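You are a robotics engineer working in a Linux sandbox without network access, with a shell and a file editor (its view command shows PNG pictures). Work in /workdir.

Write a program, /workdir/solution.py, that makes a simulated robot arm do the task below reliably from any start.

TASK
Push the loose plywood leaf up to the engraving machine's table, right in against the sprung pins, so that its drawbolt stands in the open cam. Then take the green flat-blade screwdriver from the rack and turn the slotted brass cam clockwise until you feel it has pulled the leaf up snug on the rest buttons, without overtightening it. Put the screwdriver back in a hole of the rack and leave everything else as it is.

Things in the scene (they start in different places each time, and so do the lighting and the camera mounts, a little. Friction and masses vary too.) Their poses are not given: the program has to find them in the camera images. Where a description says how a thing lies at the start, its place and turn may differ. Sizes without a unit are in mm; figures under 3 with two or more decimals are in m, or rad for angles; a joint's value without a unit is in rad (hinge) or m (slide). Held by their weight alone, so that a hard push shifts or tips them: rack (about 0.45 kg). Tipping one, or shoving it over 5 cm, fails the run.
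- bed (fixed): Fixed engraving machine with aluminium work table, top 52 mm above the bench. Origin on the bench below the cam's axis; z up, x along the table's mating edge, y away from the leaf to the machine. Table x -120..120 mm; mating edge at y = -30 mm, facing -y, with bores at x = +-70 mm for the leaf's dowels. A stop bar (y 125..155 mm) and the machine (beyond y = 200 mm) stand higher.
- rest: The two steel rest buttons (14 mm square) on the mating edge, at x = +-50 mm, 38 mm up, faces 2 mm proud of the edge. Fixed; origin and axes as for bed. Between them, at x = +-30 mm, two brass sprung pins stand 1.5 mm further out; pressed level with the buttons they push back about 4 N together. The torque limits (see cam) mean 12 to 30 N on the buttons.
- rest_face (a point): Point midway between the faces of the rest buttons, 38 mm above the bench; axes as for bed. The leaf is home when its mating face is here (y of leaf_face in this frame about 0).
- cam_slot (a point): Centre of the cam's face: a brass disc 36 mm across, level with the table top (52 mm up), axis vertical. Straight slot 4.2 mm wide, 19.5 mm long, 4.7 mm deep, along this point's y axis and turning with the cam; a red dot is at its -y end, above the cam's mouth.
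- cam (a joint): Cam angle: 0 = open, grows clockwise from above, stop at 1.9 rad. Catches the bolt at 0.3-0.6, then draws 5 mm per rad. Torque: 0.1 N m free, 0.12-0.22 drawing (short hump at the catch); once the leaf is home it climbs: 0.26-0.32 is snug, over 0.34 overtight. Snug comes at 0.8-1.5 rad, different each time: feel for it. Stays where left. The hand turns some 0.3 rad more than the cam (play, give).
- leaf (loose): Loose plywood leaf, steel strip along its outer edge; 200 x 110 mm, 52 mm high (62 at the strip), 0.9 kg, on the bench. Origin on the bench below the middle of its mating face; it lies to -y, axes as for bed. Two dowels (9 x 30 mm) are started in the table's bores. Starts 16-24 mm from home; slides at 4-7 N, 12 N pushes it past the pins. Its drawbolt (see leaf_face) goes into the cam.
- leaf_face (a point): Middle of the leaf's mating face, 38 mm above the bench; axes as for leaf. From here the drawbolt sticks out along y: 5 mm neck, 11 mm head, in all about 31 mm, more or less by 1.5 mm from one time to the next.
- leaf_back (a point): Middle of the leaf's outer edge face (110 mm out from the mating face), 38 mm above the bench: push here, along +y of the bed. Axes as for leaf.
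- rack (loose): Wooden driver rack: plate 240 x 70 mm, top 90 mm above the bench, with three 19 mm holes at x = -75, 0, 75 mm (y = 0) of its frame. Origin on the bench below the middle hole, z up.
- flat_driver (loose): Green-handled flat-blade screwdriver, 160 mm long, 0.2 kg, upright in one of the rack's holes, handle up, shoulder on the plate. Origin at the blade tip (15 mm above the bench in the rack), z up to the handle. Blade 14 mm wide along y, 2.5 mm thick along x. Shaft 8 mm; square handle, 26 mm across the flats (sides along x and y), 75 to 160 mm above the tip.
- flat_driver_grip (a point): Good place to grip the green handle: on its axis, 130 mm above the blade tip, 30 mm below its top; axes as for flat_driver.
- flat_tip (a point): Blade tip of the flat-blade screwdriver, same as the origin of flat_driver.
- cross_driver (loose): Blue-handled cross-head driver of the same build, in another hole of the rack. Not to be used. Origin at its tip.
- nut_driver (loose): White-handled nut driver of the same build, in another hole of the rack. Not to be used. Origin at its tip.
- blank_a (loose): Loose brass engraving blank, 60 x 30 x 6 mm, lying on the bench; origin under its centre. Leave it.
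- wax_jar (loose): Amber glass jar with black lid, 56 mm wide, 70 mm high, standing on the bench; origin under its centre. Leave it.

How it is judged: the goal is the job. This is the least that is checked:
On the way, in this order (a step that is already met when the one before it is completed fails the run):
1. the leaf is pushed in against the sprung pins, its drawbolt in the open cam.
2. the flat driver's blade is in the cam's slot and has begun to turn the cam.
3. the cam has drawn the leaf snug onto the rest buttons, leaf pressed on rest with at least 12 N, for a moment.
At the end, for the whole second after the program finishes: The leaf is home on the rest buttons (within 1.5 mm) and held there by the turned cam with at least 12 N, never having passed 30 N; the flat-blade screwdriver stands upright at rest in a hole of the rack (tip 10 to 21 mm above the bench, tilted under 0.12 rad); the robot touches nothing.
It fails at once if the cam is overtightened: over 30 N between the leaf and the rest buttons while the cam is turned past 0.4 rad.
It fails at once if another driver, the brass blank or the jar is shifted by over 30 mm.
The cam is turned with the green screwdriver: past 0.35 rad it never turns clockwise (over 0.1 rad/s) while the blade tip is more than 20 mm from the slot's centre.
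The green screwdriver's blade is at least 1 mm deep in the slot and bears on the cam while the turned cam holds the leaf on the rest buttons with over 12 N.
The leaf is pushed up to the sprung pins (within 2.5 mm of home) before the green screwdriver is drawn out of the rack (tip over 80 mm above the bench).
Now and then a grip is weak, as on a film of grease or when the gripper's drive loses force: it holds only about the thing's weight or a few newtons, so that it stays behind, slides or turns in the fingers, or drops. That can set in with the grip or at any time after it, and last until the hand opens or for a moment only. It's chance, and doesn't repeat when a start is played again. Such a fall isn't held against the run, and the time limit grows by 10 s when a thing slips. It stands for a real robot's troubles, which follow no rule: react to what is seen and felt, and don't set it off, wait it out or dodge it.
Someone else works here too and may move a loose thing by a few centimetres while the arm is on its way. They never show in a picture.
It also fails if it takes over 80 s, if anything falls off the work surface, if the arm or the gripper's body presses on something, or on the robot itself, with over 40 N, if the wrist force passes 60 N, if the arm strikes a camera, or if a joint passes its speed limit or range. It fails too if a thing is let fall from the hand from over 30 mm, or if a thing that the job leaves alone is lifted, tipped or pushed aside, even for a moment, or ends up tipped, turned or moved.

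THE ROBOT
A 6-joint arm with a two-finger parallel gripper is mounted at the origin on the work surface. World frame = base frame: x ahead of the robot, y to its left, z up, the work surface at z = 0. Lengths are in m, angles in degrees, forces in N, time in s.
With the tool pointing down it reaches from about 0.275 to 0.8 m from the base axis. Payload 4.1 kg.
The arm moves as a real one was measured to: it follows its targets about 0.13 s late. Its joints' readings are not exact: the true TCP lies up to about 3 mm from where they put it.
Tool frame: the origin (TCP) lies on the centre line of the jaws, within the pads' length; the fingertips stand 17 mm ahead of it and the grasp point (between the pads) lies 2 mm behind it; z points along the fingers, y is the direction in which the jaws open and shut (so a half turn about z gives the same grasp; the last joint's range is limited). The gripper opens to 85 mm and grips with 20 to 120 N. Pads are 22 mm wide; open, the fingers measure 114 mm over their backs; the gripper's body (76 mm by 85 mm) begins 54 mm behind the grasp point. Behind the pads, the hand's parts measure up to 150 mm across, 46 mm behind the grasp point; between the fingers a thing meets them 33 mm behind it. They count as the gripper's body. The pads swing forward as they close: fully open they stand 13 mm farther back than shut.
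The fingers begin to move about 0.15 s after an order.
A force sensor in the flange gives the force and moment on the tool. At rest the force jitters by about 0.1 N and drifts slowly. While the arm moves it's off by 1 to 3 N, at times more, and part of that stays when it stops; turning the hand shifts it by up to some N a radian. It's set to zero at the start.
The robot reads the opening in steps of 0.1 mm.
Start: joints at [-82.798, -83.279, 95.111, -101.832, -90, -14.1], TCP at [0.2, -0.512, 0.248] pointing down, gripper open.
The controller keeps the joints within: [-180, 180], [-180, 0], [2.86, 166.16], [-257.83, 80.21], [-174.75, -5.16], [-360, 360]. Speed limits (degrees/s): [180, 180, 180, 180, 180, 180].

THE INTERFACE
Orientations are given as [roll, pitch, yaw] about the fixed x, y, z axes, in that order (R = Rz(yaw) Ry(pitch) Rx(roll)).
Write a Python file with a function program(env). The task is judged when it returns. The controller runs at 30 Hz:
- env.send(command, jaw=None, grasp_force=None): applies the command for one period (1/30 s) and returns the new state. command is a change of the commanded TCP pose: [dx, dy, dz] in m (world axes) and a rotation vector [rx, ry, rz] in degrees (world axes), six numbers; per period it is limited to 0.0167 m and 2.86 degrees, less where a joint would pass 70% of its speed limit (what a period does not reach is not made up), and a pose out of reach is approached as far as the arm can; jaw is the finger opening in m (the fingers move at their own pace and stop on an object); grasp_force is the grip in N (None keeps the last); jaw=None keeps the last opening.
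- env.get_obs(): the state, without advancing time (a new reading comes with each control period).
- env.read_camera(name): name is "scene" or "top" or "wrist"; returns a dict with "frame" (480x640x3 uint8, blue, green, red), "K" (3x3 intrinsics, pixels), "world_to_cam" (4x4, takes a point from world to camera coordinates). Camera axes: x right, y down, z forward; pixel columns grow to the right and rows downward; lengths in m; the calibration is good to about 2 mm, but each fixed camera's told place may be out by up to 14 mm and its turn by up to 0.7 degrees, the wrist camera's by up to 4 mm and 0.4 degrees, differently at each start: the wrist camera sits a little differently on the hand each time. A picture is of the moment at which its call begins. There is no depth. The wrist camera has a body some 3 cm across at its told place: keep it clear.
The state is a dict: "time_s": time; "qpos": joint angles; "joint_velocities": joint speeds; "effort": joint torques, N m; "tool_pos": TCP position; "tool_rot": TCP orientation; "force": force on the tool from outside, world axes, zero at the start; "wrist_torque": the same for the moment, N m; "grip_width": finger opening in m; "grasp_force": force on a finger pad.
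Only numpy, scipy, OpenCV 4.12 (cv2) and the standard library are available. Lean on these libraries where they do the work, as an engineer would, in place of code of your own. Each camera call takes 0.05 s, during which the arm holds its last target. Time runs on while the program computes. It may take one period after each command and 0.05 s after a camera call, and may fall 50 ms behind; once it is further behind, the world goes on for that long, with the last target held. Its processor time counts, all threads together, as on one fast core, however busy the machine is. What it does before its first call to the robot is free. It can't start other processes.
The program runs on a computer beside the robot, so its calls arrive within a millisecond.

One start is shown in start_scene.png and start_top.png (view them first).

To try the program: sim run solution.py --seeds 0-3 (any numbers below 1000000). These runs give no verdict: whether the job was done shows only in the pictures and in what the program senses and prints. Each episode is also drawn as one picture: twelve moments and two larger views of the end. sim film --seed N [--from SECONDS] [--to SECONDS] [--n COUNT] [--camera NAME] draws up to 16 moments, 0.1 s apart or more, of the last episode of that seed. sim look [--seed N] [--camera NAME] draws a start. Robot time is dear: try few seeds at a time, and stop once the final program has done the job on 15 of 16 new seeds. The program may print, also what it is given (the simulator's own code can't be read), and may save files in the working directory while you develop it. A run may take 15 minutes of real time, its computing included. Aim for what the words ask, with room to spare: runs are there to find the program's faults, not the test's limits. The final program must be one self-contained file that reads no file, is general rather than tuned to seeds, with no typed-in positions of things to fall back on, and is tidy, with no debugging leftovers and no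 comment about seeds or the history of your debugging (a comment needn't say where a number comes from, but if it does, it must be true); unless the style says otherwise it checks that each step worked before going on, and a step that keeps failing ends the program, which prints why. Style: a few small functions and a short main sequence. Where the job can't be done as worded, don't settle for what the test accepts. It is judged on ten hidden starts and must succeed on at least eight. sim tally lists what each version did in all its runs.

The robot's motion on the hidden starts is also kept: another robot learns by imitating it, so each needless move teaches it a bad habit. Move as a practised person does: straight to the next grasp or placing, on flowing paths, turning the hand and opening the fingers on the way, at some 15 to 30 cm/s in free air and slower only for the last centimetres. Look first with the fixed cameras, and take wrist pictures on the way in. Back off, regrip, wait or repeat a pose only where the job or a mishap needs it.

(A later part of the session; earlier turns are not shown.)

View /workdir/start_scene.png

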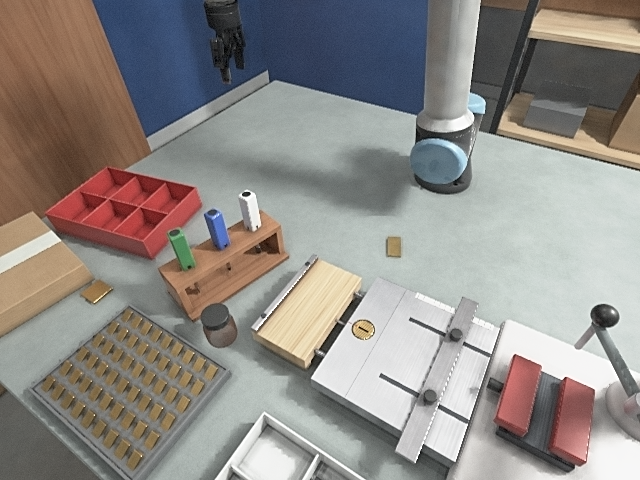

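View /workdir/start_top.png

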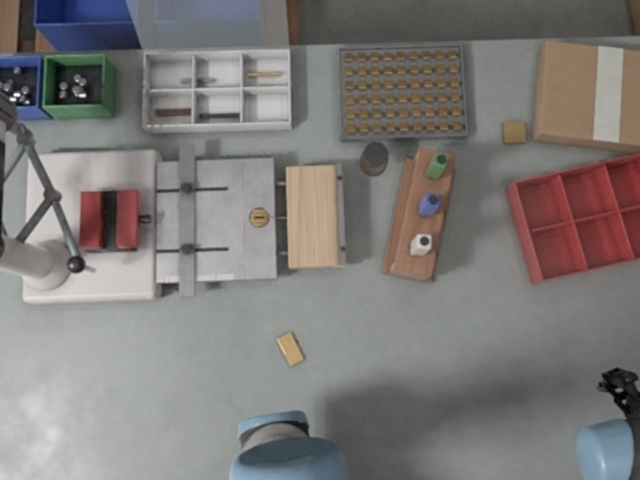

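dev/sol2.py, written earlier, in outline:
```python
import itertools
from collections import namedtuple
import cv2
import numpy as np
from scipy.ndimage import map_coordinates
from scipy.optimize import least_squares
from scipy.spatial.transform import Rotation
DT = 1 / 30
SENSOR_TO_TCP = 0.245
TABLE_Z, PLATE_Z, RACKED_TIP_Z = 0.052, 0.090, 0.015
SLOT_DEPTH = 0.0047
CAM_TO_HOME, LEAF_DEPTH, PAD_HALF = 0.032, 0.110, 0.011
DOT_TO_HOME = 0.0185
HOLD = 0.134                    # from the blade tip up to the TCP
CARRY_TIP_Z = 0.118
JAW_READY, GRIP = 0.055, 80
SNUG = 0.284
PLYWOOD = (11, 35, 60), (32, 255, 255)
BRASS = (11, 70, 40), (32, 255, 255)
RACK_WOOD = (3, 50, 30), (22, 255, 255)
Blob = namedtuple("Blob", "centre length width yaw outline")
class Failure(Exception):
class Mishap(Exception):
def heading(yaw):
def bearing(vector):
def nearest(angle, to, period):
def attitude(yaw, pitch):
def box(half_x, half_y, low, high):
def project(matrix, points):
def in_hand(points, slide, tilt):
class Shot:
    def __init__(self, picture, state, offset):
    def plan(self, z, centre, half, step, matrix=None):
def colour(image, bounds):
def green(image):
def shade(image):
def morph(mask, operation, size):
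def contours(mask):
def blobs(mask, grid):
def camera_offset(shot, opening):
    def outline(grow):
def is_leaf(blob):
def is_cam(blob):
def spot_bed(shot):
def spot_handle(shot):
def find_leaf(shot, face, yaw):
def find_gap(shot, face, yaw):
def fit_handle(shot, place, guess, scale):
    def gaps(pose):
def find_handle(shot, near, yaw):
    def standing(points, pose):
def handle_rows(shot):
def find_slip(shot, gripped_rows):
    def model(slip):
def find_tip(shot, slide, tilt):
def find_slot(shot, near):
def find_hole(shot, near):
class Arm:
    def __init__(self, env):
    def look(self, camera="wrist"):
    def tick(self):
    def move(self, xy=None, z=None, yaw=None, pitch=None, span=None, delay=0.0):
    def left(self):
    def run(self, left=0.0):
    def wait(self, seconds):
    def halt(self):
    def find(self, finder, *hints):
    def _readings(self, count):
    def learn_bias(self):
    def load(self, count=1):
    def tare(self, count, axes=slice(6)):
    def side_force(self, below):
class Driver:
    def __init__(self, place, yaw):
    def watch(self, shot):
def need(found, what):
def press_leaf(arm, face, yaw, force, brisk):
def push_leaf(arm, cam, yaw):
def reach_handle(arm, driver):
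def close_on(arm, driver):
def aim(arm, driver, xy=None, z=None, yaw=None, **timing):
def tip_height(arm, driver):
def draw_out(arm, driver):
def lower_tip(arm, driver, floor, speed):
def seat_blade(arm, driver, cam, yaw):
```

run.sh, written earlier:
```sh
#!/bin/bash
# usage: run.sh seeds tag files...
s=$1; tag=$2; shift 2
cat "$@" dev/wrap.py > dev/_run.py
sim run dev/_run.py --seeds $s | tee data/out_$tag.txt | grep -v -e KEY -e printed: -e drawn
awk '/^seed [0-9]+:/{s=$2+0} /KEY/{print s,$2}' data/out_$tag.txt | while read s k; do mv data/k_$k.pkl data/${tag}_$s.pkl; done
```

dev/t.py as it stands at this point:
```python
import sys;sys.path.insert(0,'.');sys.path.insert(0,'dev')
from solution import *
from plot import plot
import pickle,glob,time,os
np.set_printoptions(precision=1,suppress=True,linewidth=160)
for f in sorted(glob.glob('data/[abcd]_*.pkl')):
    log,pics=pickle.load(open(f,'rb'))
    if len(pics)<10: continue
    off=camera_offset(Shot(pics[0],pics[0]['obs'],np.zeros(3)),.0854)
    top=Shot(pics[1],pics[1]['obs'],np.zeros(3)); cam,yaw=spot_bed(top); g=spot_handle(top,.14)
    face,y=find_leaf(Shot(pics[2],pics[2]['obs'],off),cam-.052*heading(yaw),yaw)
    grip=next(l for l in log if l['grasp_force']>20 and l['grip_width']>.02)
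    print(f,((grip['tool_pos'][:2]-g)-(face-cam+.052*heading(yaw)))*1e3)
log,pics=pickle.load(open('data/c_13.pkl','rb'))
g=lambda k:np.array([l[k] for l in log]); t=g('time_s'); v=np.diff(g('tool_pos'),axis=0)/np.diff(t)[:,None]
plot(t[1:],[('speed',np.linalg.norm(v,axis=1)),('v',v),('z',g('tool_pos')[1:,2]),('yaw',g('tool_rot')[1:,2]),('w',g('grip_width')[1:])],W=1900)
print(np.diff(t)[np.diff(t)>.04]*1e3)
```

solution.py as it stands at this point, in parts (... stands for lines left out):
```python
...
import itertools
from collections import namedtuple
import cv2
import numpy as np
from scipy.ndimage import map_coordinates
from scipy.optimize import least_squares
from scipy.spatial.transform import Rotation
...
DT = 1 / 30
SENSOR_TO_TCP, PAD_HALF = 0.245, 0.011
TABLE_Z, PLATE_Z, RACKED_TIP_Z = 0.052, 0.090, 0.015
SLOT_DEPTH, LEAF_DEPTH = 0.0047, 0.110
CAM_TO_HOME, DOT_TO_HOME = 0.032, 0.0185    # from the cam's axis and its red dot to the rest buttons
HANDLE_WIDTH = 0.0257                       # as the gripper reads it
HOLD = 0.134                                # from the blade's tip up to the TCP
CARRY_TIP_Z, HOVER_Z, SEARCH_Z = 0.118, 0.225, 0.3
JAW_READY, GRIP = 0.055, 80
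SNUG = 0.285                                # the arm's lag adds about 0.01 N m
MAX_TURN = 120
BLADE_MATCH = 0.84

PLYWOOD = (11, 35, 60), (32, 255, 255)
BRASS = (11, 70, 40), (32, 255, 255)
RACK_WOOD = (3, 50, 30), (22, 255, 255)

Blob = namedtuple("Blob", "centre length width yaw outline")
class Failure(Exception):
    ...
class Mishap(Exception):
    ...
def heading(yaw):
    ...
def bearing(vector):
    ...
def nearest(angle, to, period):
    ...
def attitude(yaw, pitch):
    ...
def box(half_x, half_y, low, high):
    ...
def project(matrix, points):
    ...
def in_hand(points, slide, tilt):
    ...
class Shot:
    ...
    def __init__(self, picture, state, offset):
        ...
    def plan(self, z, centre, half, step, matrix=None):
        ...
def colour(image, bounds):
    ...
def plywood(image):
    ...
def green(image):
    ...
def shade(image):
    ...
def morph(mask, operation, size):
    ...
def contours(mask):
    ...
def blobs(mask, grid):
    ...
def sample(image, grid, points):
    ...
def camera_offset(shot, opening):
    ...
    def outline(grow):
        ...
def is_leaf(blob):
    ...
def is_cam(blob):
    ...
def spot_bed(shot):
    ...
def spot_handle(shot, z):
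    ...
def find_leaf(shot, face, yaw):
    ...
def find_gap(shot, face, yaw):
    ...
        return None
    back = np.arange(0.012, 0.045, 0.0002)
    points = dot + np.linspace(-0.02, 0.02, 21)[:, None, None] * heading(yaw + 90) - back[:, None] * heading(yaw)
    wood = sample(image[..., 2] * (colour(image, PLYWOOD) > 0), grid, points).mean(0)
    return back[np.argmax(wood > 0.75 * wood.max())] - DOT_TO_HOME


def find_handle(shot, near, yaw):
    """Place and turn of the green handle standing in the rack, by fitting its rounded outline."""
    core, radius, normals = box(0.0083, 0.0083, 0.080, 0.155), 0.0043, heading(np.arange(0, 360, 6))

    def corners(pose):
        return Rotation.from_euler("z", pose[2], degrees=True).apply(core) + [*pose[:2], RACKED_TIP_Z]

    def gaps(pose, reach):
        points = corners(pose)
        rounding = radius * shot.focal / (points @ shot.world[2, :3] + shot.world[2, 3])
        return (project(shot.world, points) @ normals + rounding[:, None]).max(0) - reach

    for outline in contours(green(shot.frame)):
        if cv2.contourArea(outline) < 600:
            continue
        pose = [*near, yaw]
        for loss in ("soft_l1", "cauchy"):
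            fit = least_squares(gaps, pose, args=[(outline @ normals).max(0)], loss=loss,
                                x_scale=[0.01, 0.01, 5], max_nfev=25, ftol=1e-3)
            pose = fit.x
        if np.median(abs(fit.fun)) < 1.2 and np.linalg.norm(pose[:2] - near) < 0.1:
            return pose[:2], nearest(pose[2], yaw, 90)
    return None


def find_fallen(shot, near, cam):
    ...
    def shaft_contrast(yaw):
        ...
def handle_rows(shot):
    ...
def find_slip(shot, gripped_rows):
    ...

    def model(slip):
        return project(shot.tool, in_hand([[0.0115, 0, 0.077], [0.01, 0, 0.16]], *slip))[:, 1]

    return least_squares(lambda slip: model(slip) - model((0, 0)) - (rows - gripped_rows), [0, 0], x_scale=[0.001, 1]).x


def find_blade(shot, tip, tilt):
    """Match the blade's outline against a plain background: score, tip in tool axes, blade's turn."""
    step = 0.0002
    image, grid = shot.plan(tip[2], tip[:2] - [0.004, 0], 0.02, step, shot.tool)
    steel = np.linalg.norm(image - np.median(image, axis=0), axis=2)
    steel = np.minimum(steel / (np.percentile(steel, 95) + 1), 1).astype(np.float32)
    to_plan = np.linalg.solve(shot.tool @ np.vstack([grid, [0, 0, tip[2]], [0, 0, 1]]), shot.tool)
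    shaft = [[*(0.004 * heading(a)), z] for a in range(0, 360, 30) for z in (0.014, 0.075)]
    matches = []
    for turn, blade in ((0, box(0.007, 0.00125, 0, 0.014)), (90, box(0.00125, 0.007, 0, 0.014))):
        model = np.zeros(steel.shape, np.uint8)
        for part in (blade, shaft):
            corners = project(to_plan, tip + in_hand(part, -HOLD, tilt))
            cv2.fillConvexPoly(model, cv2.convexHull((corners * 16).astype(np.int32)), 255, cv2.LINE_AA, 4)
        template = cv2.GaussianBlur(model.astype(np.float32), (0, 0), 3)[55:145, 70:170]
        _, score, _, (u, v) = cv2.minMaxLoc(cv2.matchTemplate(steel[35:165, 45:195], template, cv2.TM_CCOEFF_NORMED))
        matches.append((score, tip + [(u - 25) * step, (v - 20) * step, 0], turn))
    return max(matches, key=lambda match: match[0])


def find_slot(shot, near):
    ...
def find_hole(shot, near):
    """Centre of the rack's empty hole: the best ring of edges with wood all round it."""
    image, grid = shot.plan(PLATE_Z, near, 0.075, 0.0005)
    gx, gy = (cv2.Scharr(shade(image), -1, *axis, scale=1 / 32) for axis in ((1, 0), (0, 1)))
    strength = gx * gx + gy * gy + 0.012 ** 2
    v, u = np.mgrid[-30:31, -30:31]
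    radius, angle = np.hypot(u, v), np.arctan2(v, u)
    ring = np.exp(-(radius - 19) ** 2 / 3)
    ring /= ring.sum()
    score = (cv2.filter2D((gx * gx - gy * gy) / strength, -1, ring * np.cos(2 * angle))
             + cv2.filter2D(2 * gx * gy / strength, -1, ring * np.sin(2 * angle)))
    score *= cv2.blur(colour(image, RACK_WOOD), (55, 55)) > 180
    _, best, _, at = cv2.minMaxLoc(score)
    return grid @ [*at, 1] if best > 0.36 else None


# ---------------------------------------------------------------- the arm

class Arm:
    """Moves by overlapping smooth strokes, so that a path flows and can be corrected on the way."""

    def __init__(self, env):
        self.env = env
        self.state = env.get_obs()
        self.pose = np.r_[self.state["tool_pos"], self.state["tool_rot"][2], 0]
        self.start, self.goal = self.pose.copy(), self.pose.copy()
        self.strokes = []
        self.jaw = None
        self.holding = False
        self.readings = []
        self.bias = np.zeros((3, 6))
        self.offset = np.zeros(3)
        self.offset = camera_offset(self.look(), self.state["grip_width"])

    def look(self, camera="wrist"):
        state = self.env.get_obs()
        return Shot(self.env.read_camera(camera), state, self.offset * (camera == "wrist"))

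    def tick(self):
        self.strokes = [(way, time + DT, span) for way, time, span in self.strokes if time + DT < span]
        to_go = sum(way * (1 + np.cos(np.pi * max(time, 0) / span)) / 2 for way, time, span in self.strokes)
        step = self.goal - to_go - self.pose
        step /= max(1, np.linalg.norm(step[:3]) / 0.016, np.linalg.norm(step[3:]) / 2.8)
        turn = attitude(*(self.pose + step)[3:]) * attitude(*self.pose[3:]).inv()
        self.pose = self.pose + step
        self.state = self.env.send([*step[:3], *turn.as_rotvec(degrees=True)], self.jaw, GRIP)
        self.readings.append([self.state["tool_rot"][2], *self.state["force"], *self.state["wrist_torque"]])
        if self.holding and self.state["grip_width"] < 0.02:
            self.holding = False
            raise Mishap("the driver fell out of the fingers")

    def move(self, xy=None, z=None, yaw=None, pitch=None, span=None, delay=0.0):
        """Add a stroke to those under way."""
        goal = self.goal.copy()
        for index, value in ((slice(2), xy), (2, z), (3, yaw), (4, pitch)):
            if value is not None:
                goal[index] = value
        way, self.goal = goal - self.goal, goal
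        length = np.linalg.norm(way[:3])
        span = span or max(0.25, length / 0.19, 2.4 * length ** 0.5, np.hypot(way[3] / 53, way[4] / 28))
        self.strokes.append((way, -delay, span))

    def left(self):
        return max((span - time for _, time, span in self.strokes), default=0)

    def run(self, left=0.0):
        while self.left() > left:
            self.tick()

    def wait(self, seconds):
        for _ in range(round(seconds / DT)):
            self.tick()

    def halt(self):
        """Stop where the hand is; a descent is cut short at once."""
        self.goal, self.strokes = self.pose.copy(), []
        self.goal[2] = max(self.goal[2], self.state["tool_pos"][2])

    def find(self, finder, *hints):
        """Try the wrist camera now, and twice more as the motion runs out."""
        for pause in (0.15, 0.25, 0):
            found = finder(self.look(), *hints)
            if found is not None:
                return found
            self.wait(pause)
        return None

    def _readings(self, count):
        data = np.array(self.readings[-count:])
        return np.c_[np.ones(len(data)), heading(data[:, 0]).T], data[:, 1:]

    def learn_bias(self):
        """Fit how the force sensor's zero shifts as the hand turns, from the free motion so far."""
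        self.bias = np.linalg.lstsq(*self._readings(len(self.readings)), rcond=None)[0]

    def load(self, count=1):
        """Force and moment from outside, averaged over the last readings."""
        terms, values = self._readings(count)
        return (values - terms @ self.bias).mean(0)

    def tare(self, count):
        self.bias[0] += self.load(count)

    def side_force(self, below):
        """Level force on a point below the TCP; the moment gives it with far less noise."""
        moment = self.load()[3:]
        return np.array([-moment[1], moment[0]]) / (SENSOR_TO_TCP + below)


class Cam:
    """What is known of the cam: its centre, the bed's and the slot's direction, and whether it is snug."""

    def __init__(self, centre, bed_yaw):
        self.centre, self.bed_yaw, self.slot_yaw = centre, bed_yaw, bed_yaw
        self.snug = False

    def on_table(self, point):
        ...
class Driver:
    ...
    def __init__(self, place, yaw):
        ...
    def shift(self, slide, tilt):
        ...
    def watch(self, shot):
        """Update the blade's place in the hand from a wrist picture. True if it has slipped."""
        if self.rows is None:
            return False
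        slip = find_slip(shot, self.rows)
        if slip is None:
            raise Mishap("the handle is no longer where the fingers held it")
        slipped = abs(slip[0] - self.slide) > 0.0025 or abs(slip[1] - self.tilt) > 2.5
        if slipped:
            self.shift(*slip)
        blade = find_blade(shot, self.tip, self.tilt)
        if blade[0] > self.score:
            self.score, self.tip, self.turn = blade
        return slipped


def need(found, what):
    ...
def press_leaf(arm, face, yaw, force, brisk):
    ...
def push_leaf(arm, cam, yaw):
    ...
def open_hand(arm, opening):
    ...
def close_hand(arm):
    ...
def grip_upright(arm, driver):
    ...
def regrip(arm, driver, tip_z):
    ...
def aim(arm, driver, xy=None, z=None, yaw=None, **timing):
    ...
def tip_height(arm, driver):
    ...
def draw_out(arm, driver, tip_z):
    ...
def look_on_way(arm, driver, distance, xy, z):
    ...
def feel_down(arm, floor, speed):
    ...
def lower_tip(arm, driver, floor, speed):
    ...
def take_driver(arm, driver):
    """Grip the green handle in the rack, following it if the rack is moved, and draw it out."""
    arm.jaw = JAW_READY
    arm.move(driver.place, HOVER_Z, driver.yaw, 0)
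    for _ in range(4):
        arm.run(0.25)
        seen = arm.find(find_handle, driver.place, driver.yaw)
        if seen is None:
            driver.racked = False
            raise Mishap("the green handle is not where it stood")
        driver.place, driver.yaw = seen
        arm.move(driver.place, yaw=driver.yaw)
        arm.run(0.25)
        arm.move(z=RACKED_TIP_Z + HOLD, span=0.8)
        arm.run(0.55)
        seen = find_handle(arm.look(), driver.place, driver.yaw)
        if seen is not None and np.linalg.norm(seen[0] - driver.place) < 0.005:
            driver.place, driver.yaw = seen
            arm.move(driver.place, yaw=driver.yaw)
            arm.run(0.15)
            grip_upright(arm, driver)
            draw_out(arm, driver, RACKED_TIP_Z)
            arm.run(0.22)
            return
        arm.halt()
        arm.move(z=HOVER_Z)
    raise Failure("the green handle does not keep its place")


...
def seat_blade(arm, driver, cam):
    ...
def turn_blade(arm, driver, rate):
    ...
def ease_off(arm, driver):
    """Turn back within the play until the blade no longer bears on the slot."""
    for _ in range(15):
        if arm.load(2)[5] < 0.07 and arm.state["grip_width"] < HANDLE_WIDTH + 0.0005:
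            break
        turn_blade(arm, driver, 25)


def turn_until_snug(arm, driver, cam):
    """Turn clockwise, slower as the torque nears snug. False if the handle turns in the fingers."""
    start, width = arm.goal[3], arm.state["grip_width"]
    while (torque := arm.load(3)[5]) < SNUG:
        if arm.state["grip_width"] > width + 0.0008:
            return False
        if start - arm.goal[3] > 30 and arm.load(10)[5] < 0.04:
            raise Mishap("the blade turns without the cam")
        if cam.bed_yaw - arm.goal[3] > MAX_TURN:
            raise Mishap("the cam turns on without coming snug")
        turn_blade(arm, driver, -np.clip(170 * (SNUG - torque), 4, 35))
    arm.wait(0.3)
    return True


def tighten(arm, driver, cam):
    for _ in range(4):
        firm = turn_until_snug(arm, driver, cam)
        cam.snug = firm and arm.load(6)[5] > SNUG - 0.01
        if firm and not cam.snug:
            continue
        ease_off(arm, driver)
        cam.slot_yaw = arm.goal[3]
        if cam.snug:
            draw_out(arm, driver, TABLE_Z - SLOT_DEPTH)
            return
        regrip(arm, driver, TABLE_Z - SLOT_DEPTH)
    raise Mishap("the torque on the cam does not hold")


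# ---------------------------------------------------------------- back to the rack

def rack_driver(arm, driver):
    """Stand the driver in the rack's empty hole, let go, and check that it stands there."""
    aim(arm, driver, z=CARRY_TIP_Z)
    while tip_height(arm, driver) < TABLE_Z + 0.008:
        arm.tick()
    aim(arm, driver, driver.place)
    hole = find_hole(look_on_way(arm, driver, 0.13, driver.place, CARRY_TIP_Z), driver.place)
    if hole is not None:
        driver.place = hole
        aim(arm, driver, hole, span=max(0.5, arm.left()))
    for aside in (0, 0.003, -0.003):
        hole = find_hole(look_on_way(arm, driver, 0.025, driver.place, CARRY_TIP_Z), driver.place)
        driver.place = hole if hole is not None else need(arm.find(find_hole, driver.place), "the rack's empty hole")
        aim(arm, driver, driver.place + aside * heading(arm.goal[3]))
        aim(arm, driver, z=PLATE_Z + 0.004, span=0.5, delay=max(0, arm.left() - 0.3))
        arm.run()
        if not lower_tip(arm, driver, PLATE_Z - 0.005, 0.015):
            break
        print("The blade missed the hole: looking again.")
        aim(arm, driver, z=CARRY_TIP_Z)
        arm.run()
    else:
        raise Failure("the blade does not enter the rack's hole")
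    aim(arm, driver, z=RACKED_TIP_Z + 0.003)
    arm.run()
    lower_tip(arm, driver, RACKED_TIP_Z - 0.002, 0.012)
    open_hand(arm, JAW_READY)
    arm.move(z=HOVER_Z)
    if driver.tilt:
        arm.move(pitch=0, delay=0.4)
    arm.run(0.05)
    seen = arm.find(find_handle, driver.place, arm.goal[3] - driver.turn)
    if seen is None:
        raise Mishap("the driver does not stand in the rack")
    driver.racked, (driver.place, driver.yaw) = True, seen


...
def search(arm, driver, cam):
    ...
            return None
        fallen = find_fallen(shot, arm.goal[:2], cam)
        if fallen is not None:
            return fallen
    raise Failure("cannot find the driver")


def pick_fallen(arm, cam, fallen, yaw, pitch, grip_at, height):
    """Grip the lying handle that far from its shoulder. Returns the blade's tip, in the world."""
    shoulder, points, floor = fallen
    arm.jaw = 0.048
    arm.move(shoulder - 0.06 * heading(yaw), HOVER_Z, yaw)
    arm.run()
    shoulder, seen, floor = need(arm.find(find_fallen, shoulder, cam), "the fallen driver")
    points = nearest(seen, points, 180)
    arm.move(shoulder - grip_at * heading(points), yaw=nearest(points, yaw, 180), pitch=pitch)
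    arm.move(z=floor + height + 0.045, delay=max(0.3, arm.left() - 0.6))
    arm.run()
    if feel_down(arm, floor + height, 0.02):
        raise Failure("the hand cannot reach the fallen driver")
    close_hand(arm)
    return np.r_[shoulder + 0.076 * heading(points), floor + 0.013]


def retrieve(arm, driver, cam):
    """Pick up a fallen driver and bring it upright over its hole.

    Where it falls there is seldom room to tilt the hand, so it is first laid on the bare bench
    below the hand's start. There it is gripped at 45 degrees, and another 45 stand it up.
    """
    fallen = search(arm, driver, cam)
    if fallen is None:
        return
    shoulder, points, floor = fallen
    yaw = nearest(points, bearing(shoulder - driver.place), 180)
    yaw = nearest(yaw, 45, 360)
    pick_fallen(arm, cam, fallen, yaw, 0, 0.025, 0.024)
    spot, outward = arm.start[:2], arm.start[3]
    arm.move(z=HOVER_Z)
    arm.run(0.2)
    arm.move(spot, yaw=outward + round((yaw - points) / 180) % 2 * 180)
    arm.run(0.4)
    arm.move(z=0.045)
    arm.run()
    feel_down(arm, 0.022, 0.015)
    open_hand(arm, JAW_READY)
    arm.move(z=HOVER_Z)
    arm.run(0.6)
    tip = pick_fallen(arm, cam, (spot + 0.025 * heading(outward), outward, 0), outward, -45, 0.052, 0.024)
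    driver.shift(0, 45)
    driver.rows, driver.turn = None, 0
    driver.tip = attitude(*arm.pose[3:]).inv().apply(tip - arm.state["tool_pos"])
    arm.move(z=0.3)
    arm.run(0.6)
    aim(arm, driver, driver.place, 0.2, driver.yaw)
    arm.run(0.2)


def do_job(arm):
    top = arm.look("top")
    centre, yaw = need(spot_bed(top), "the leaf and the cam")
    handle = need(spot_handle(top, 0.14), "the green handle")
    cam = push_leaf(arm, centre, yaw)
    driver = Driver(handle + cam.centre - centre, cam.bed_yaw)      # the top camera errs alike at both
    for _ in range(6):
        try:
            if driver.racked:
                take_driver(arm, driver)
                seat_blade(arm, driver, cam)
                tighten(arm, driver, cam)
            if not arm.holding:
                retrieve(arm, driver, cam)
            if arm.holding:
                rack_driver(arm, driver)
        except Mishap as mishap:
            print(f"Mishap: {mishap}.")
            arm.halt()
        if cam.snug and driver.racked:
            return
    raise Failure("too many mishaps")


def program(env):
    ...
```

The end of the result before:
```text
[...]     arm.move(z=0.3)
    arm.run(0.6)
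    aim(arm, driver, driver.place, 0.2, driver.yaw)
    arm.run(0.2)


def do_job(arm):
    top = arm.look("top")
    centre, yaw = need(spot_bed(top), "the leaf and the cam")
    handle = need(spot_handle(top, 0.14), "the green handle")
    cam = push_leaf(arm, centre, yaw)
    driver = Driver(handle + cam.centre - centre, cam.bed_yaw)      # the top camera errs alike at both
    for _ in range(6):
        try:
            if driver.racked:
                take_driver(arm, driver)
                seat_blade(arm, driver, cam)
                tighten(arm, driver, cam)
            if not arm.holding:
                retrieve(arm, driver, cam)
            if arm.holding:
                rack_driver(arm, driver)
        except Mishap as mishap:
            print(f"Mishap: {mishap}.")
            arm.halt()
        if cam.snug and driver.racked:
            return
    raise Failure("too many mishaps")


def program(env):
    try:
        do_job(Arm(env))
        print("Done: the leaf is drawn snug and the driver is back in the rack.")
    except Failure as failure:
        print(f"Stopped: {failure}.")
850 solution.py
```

```bash
cd /workdir; sed 's/    return grid @ \[\*at, 1\] if best > 0.36 else None/    return grid @ [*at, 1], best/' solution.py > dev/sol2.py; cat > dev/t.py <<'E'
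import sys;sys.path.insert(0,'.');sys.path.insert(0,'dev')
from sol2 import *
import pickle,glob,time,os
np.set_printoptions(precision=3,suppress=True,linewidth=160)
E=[]
for f in sorted(glob.glob('data/[abcd]_*.pkl')):
    log,pics=pickle.load(open(f,'rb'))
    if len(pics)<13: continue
    g=lambda k:np.array([l[k] for l in log]); t=g('time_s'); Tz=g('wrist_torque')[:,2]; yaw=g('tool_rot')[:,2]; z=g('tool_pos')[:,2]
    B=np.c_[np.ones(len(t)),heading(yaw).T]; n=np.argmax(z<.056); c=np.linalg.lstsq(B[:n],Tz[:n],rcond=None)[0]; r=Tz-B@c
    sm=np.convolve(r,np.ones(7)/7,'same'); m=(abs(z-.182)<.004)&(g('tool_pos')[:,1]>-.05)&(g('grip_width')<.03); k=np.argmax(sm*m)
    k0=np.where(m[:k]==0)[0][-1]; j=k+np.argmax(z[k:]>.195)
    zero=r[j:j+30].mean(); pre=r[k0-4:k0].mean(); pre2=r[k0-45:k0].mean()
    s=slice(k0,k); a=yaw[s][np.argmax(sm[s]>sm[k]-.06)]-yaw[k]
    off=camera_offset(Shot(pics[0],pics[0]['obs'],np.zeros(3)),.0854)
    grip=next(l for l in log if l['grasp_force']>20 and l['grip_width']>.02)
    hs=[find_hole(Shot(p,p['obs'],off),grip['tool_pos'][:2]) for p in pics if p['tag']=='wrist']
    good=[round(b,2) for h,b in hs if np.linalg.norm(h-grip['tool_pos'][:2])<.004]; bad=max(b for h,b in hs if np.linalg.norm(h-grip['tool_pos'][:2])>=.004)
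    top=Shot(pics[1],pics[1]['obs'],np.zeros(3)); h=spot_handle(top,.14); im,grid=top.plan(PLATE_Z,h,.25,.002)
    R=[(round(b.length*1e3),round(b.width*1e3),round(nearest(b.yaw+90-grip['tool_rot'][2],0,180),1)) for b in blobs(morph(colour(im,RACK_WOOD),cv2.MORPH_OPEN,3),grid) if np.linalg.norm(b.centre-h)<.11]
    print(f[5:-4],np.array([sm[k]-zero,zero,zero-pre,zero-pre2,.06/a]),good,round(bad,2),R); E.append([sm[k]-zero,zero,zero-pre,zero-pre2,zero-.5*pre2])
print(np.mean(E,0),np.std(E,0))
E
python3 dev/t.py
```

```text
a_2 [0.295 0.008 0.007 0.007 0.012] [0.39, 0.67, 0.69] 0.43 [(245, 101, np.float64(-6.1))]
a_4 [ 0.309 -0.003 -0.007 -0.003  0.021] [0.35] 0.32 [(240, 103, np.float64(-12.2))]
b_10 [ 0.301  0.003 -0.009  0.003  0.012] [0.44, 0.67, 0.62] 0.36 [(240, 103, np.float64(-6.6))]
b_11 [0.281 0.006 0.011 0.01  0.012] [0.41, 0.31, 0.29, 0.49] 0.45 [(245, 98, np.float64(-1.4))]
b_12 [ 0.305 -0.006  0.012 -0.006  0.012] [0.52, 0.7, 0.69] 0.45 [(241, 95, np.float64(-11.9))]
b_5 [ 0.296 -0.025 -0.036 -0.026  0.011] [0.58, 0.59] 0.47 [(241, 102, np.float64(0.1))]
b_6 [0.298 0.004 0.022 0.011 0.018] [0.48, 0.6, 0.61] 0.34 [(243, 102, np.float64(8.7))]
b_7 [ 0.282 -0.    -0.005  0.002  0.018] [0.46, 0.61, 0.61] 0.35 [(58, 34, np.float64(4.8)), (241, 94, np.float64(-6.8))]
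b_8 [ 0.297 -0.015 -0.012 -0.012  0.017] [0.37, 0.63, 0.52] 0.36 [(245, 95, np.float64(-2.9))]
c_13 [ 0.307 -0.012 -0.008 -0.011  0.018] [0.81, 0.53] 0.35 [(59, 30, np.float64(18.2)), (240, 94, np.float64(10.8))]
c_9 [ 0.305 -0.012 -0.017 -0.016  0.016] [0.72, 0.49] 0.37 [(246, 103, np.float64(-6.9))]
d_14 [ 0.316 -0.014 -0.01  -0.013  0.018] [0.82, 0.76, 0.76, 0.78, 0.68] 0.37 [(243, 100, np.float64(-4.0))]
d_15 [0.291 0.008 0.015 0.012 0.019] [0.83, 0.55, 0.52, 0.72, 0.73] 0.4 [(246, 101, np.float64(10.4))]
[ 0.299 -0.005 -0.003 -0.003 -0.004] [0.01  0.01  0.015 0.012 0.011]
```

```bash
cd /workdir; python3 - <<'E'
exec(open('dev/ed.py').read())
sub('''    def tare(self, count):
        self.bias[0] += self.load(count)''','''    def tare(self, count):
        """Take the present load as zero, except the turning torque, for which the fit is steadier."""
        self.bias[0, :5] += self.load(count)[:5]''')
sub('''    _, best, _, at = cv2.minMaxLoc(score)
    return grid @ [*at, 1] if best > 0.36 else None''','''    _, best, _, at = cv2.minMaxLoc(score)
    hole = grid @ [*at, 1]
    return hole if best > (0.38 if np.linalg.norm(hole - near) < 0.005 else 0.48) else None''')
sub("        self.snug = False\n","        self.begun = self.snug = False\n")
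sub("and whether it is snug.","and how far it has got.")
sub('''    start, width = arm.goal[3], arm.state["grip_width"]
''','''    start, width = arm.goal[3], arm.state["grip_width"]
    top_rate = 12 if cam.begun else 35          # a cam taken up again may be almost snug
    cam.begun = True
''')
sub("4, 35))","4, top_rate))")
sub('raise Mishap("the cam turns on','raise Failure("the cam turns on')
sub('''def tighten(arm, driver, cam):
''','''def tighten(arm, driver, cam):
    """Turn the cam until the snug torque holds at rest, then take the blade out."""
''')
between("def rack_driver","    aim(arm, driver, z=RACKED_TIP_Z + 0.003)",'''def enter_hole(arm, driver, cam):
    """Carry the driver to the rack, following it if it is moved, and start the blade in the empty hole."""
    aim(arm, driver, z=CARRY_TIP_Z)
    while tip_height(arm, driver) < TABLE_Z + 0.008:
        arm.tick()
    aim(arm, driver, driver.place)
    hole = find_hole(look_on_way(arm, driver, 0.13, driver.place, CARRY_TIP_Z), driver.place)
    if hole is not None:
        driver.place = hole
        aim(arm, driver, hole, span=max(0.5, arm.left()))
    for aside in (0, 0, 0.003, -0.003):
        hole = find_hole(look_on_way(arm, driver, 0.03, driver.place, CARRY_TIP_Z), driver.place)
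        if hole is not None:
            driver.place = hole
            aim(arm, driver, hole + aside * heading(arm.goal[3]))
            aim(arm, driver, z=PLATE_Z + 0.004, span=0.5, delay=max(0, arm.left() - 0.3))
            arm.run()
            if not lower_tip(arm, driver, PLATE_Z - 0.005, 0.015):
                return
        print("The blade has not found the hole: looking again from the side.")
        aim(arm, driver, z=CARRY_TIP_Z)
        aim(arm, driver, driver.place + 0.06 * heading(cam.bed_yaw), delay=0.2)
        arm.run()
    raise Failure("the blade does not enter the rack's hole")


def rack_driver(arm, driver, cam):
    """Stand the driver in the rack, let go, and check that it stands there."""
    enter_hole(arm, driver, cam)
''')
sub("                rack_driver(arm, driver)","                rack_driver(arm, driver, cam)")
sub("def do_job(arm):","# ---------------------------------------------------------------- the job\n\ndef do_job(arm):")
sub("def pick_fallen(arm, cam, fallen, yaw, pitch, grip_at, height):","def pick_fallen(arm, cam, fallen, yaw, pitch, grip_at):")
sub("floor + height","floor + LYING_GRIP_Z"); sub("0.025, 0.024)","0.025)"); sub("0.052, 0.024)","0.052)")
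sub("MAX_TURN = 120","LYING_GRIP_Z = 0.024\nMAX_TURN = 120")
sub("    shoulder, points, floor = fallen\n    yaw = nearest(points, bearing(shoulder - driver.place), 180)\n    yaw = nearest(yaw, 45, 360)","    shoulder, points, _ = fallen\n    yaw = nearest(nearest(points, bearing(shoulder - driver.place), 180), 45, 360)      # camera away from the rack")
sub("feel_down(arm, 0.022, 0.015)","feel_down(arm, LYING_GRIP_Z - 0.002, 0.015)")
save()
E
cat > dev/trace.py <<'E'

def _trace(name, fmt=None):
    f=globals()[name]
    def g(*a,**k):
        r=f(*a,**k); print(' ',name,fmt(r,*a) if fmt else r); return r
    globals()[name]=g
for _n in ('find_gap','find_handle','find_slot','find_hole','find_slip'): _trace(_n)
_trace('find_blade',lambda r,*a:(round(r[0],2),r[1],r[2]))
_trace('lower_tip',lambda r,arm,d,*a:(r,round(tip_height(arm,d),4)))
_trace('turn_until_snug',lambda r,arm,d,c:(r,round(c.bed_yaw-arm.goal[3]),arm.load(6)[5].round(3)))
E
cat > dev/fake.py <<'E'

# wrong beliefs, standing in for a moved rack and a misread slot
_td,_eh,_fs=take_driver,enter_hole,find_slot; _n={'t':0,'e':0,'s':0}
def take_driver(arm,d):
    if not _n['t']: d.place=d.place+OFF; d.yaw+=TURN
    _n['t']+=1; _td(arm,d)
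def enter_hole(arm,d,c):
    d.place=d.place+OFF; _eh(arm,d,c)
def find_slot(sh,near):
    r=_fs(sh,near); _n['s']+=1
    return (r[0]+[.0025,0],r[1]) if r and _n['s']==1 else r
E
cat > dev/go.sh <<'E'
#!/bin/bash
echo "PLAN=$3" > dev/_plan.py; dev/run.sh $1 $2 solution.py dev/trace.py dev/_plan.py dev/inject.py | grep -v -e '~' -e '^ *try'
E
echo "OFF=np.array([.035,.02]);TURN=0" > dev/_o.py; dev/run.sh 18 f solution.py dev/trace.py dev/_o.py dev/fake.py
echo "OFF=np.array([-.035,-.02]);TURN=-80" > dev/_o.py; dev/run.sh 19 f solution.py dev/trace.py dev/_o.py dev/fake.py
dev/go.sh 20 g "[('t>.1',5,.027)]"; dev/go.sh 21 g "[('t>1.2',2,.027)]"; dev/go.sh 22 g "[('t>4 and yaw<35',60,.029)]"
```

```text
seed 18: ran (29.23 s)
  peaks (forces smoothed over 0.04 s; joint_speed as a share of its limit): {'wrist_N': 16.93, 'joint_speed': 0.47}
      find_gap 0.00010000000000002021
      find_handle (array([ 0.622 , -0.3277]), np.float64(111.66216804503648))
      find_handle (array([ 0.6211, -0.3275]), np.float64(108.76211860920304))
      find_slip [0. 0.]
      find_blade (0.37, array([-0.005,  0.004,  0.134]), 0)
      find_slip [0.0002 0.4827]
      find_blade (0.97, array([ 0.0002, -0.0002,  0.134 ]), 0)
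      find_slot (array([0.4706, 0.1282]), np.float32(79.88404))
      lower_tip (True, np.float64(0.0514))
    The blade missed the slot: looking again.
      find_slip [0.0002 0.4827]
      find_blade (0.68, array([-0.0048,  0.0008,  0.134 ]), 0)
      find_slot (array([0.4708, 0.1272]), np.float32(78.45537))
      lower_tip (True, np.float64(0.0513))
    The blade missed the slot: looking again.
      find_slip [0.0002 0.4827]
      find_blade (0.68, array([ 0.0004, -0.0004,  0.134 ]), 0)
      find_slot (array([0.4708, 0.1269]), np.float32(79.92481))
      lower_tip (True, np.float64(0.0467))
      turn_until_snug (True, 64, np.float64(0.286))
      find_slip [0.0002 0.4827]
      find_blade (0.48, array([ 0.0052, -0.0024,  0.134 ]), 0)
      find_slip [0.0003 0.9669]
      find_blade (0.9, array([0.0008, 0.    , 0.134 ]), 0)
      find_hole [ 0.6221 -0.327 ]
      find_slip [0.0002 0.4827]
      find_blade (0.88, array([-0.   ,  0.   ,  0.134]), 0)
      find_hole [ 0.6231 -0.3275]
      lower_tip (False, np.float64(0.0852))
      lower_tip (True, np.float64(0.0152))
      find_handle (array([ 0.623 , -0.3281]), np.float64(22.678759093867967))
1 run
seed 19: ran (22.45 s)
  peaks (forces smoothed over 0.04 s; joint_speed as a share of its limit): {'wrist_N': 17.43, 'joint_speed': 0.45}
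      find_gap 0.000300000000000019
      find_handle (array([ 0.5364, -0.2871]), np.float64(3.010746583204998))
      find_handle (array([ 0.5383, -0.283 ]), np.float64(3.1441606457548374))
      find_slip [-0.0004  0.1783]
      find_blade (0.14, array([0.0014, 0.004 , 0.134 ]), 90)
      find_slip [-0.0001  1.1526]
      find_blade (0.92, array([-0.0014,  0.0004,  0.134 ]), 90)
    Mishap: the blade is crosswise in the hand.
      find_slip [0.0001 1.642 ]
      find_blade (0.82, array([-0.0012,  0.0004,  0.134 ]), 90)
      find_hole None
      find_slip [-0.0001  1.1525]
      find_blade (0.73, array([-0.0012,  0.    ,  0.134 ]), 90)
      find_hole [ 0.5368 -0.283 ]
      lower_tip (False, np.float64(0.0853))
      lower_tip (True, np.float64(0.0152))
      find_handle (array([ 0.5366, -0.2845]), np.float64(-16.249887657518528))
      find_handle (array([ 0.5373, -0.2839]), np.float64(-14.982787670883582))
      find_handle None
      find_handle None
      find_handle None
      find_handle (array([ 0.5371, -0.2839]), np.float64(-14.774096965572966))
      find_handle None
      find_handle None
      find_handle None
      find_handle (array([ 0.5371, -0.2839]), np.float64(-15.187198024106998))
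      find_handle None
      find_handle None
      find_handle None
      find_handle (array([ 0.5371, -0.284 ]), np.float64(-15.076513400684156))
      find_handle None
    Stopped: the green handle does not keep its place.
1 run
seed 20: ran (26.78 s)
  peaks (forces smoothed over 0.04 s; joint_speed as a share of its limit): {'wrist_N': 16.17, 'joint_speed': 0.42}
    INJECT t>.1 5 0.027
      find_gap 0.000300000000000019
      find_handle (array([ 0.5517, -0.2621]), np.float64(61.87442514156466))
      find_handle (array([ 0.5507, -0.2619]), np.float64(60.7465408625026))
    inject at 10.0667
      find_slip [ 0.0067 -0.0921]
      find_blade (0.47, array([0.0032, 0.004 , 0.1407]), 90)
    The grip is weak: taking a fresh one.
      find_slip [ 0.0098 -0.2292]
      find_blade (0.33, array([-0.0052,  0.004 ,  0.1437]), 0)
      find_slip [0. 0.]
      find_blade (0.45, array([0.005, 0.004, 0.134]), 90)
      find_slip [0. 0.]
      find_blade (0.87, array([ 0.0002, -0.0004,  0.134 ]), 0)
      find_slot (array([0.4727, 0.1422]), np.float32(88.577805))
      lower_tip (True, np.float64(0.048))
      turn_until_snug (True, 74, np.float64(0.295))
      find_slip [0. 0.]
      find_blade (0.53, array([0.0052, 0.0028, 0.134 ]), 90)
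      find_slip [0.0006 0.3051]
      find_blade (0.8, array([0.0008, 0.0002, 0.134 ]), 0)
      find_hole [ 0.5512 -0.2594]
      find_slip [0.0002 0.4807]
      find_blade (0.77, array([-0.0002,  0.    ,  0.134 ]), 0)
      find_hole [ 0.5507 -0.2594]
      lower_tip (False, np.float64(0.0852))
      lower_tip (True, np.float64(0.0161))
      find_handle (array([ 0.5508, -0.26  ]), np.float64(26.293667779633395))
1 run
seed 21: ran (13.07 s)
  peaks (forces smoothed over 0.04 s; joint_speed as a share of its limit): {'wrist_N': 16.3, 'joint_speed': 0.6}
    INJECT t>1.2 2 0.027
      find_gap 0.00070000000000002
      find_handle None
      find_handle None
      find_handle None
    Mishap: the green handle is not where it stood.
      find_handle None
      find_handle None
      find_handle None
    Stopped: cannot find the driver.
1 run
seed 22: ran (27.88 s)
  peaks (forces smoothed over 0.04 s; joint_speed as a share of its limit): {'wrist_N': 17.52, 'joint_speed': 0.39}
    INJECT t>4 and yaw<35 60 0.029
      find_gap 0.0005000000000000178
      find_handle (array([ 0.3768, -0.2725]), np.float64(74.31161195179939))
      find_handle (array([ 0.3763, -0.2724]), np.float64(73.05657102479357))
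      find_slip [0.0002 0.4874]
      find_blade (0.31, array([-0.005,  0.004,  0.134]), 0)
      find_slip [-0.0001  1.1595]
      find_blade (0.94, array([ 0.0004, -0.0002,  0.134 ]), 0)
      find_slot (array([0.5536, 0.1553]), np.float32(-85.83664))
      lower_tip (True, np.float64(0.0477))
    inject at 16.2167
      turn_until_snug (False, 67, np.float64(0.11))
    The grip is weak: taking a fresh one.
      find_slip [ 0.0004 -0.1805]
      find_blade (0.19, array([0.0054, 0.002 , 0.134 ]), 90)
      turn_until_snug (True, 79, np.float64(0.295))
      find_slip [  0.0546 -12.9236]
      find_blade (0.19, array([-0.0422,  0.004 ,  0.1838]), 0)
    The grip is weak: taking a fresh one.
      find_slip [-0.0004  0.1807]
      find_blade (0.35, array([ 0.0054, -0.0028,  0.1336]), 0)
      find_slip [ 0.0059 -1.8639]
      find_blade (0.09, array([0.0004, 0.004 , 0.1398]), 90)
    The grip is weak: taking a fresh one.
      find_slip [ 0.0118 -3.3856]
      find_blade (-0.01, array([-0.0136, -0.004 ,  0.1455]), 90)
      find_slip [ 0.0051 -1.0272]
      find_blade (0.13, array([0.0021, 0.004 , 0.1391]), 90)
    The grip is weak: taking a fresh one.
      find_slip [ 0.007  -3.8109]
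      find_blade (0.06, array([-0.0124,  0.004 ,  0.1407]), 90)
    Stopped: the driver keeps slipping out of the fingers.
1 run
```

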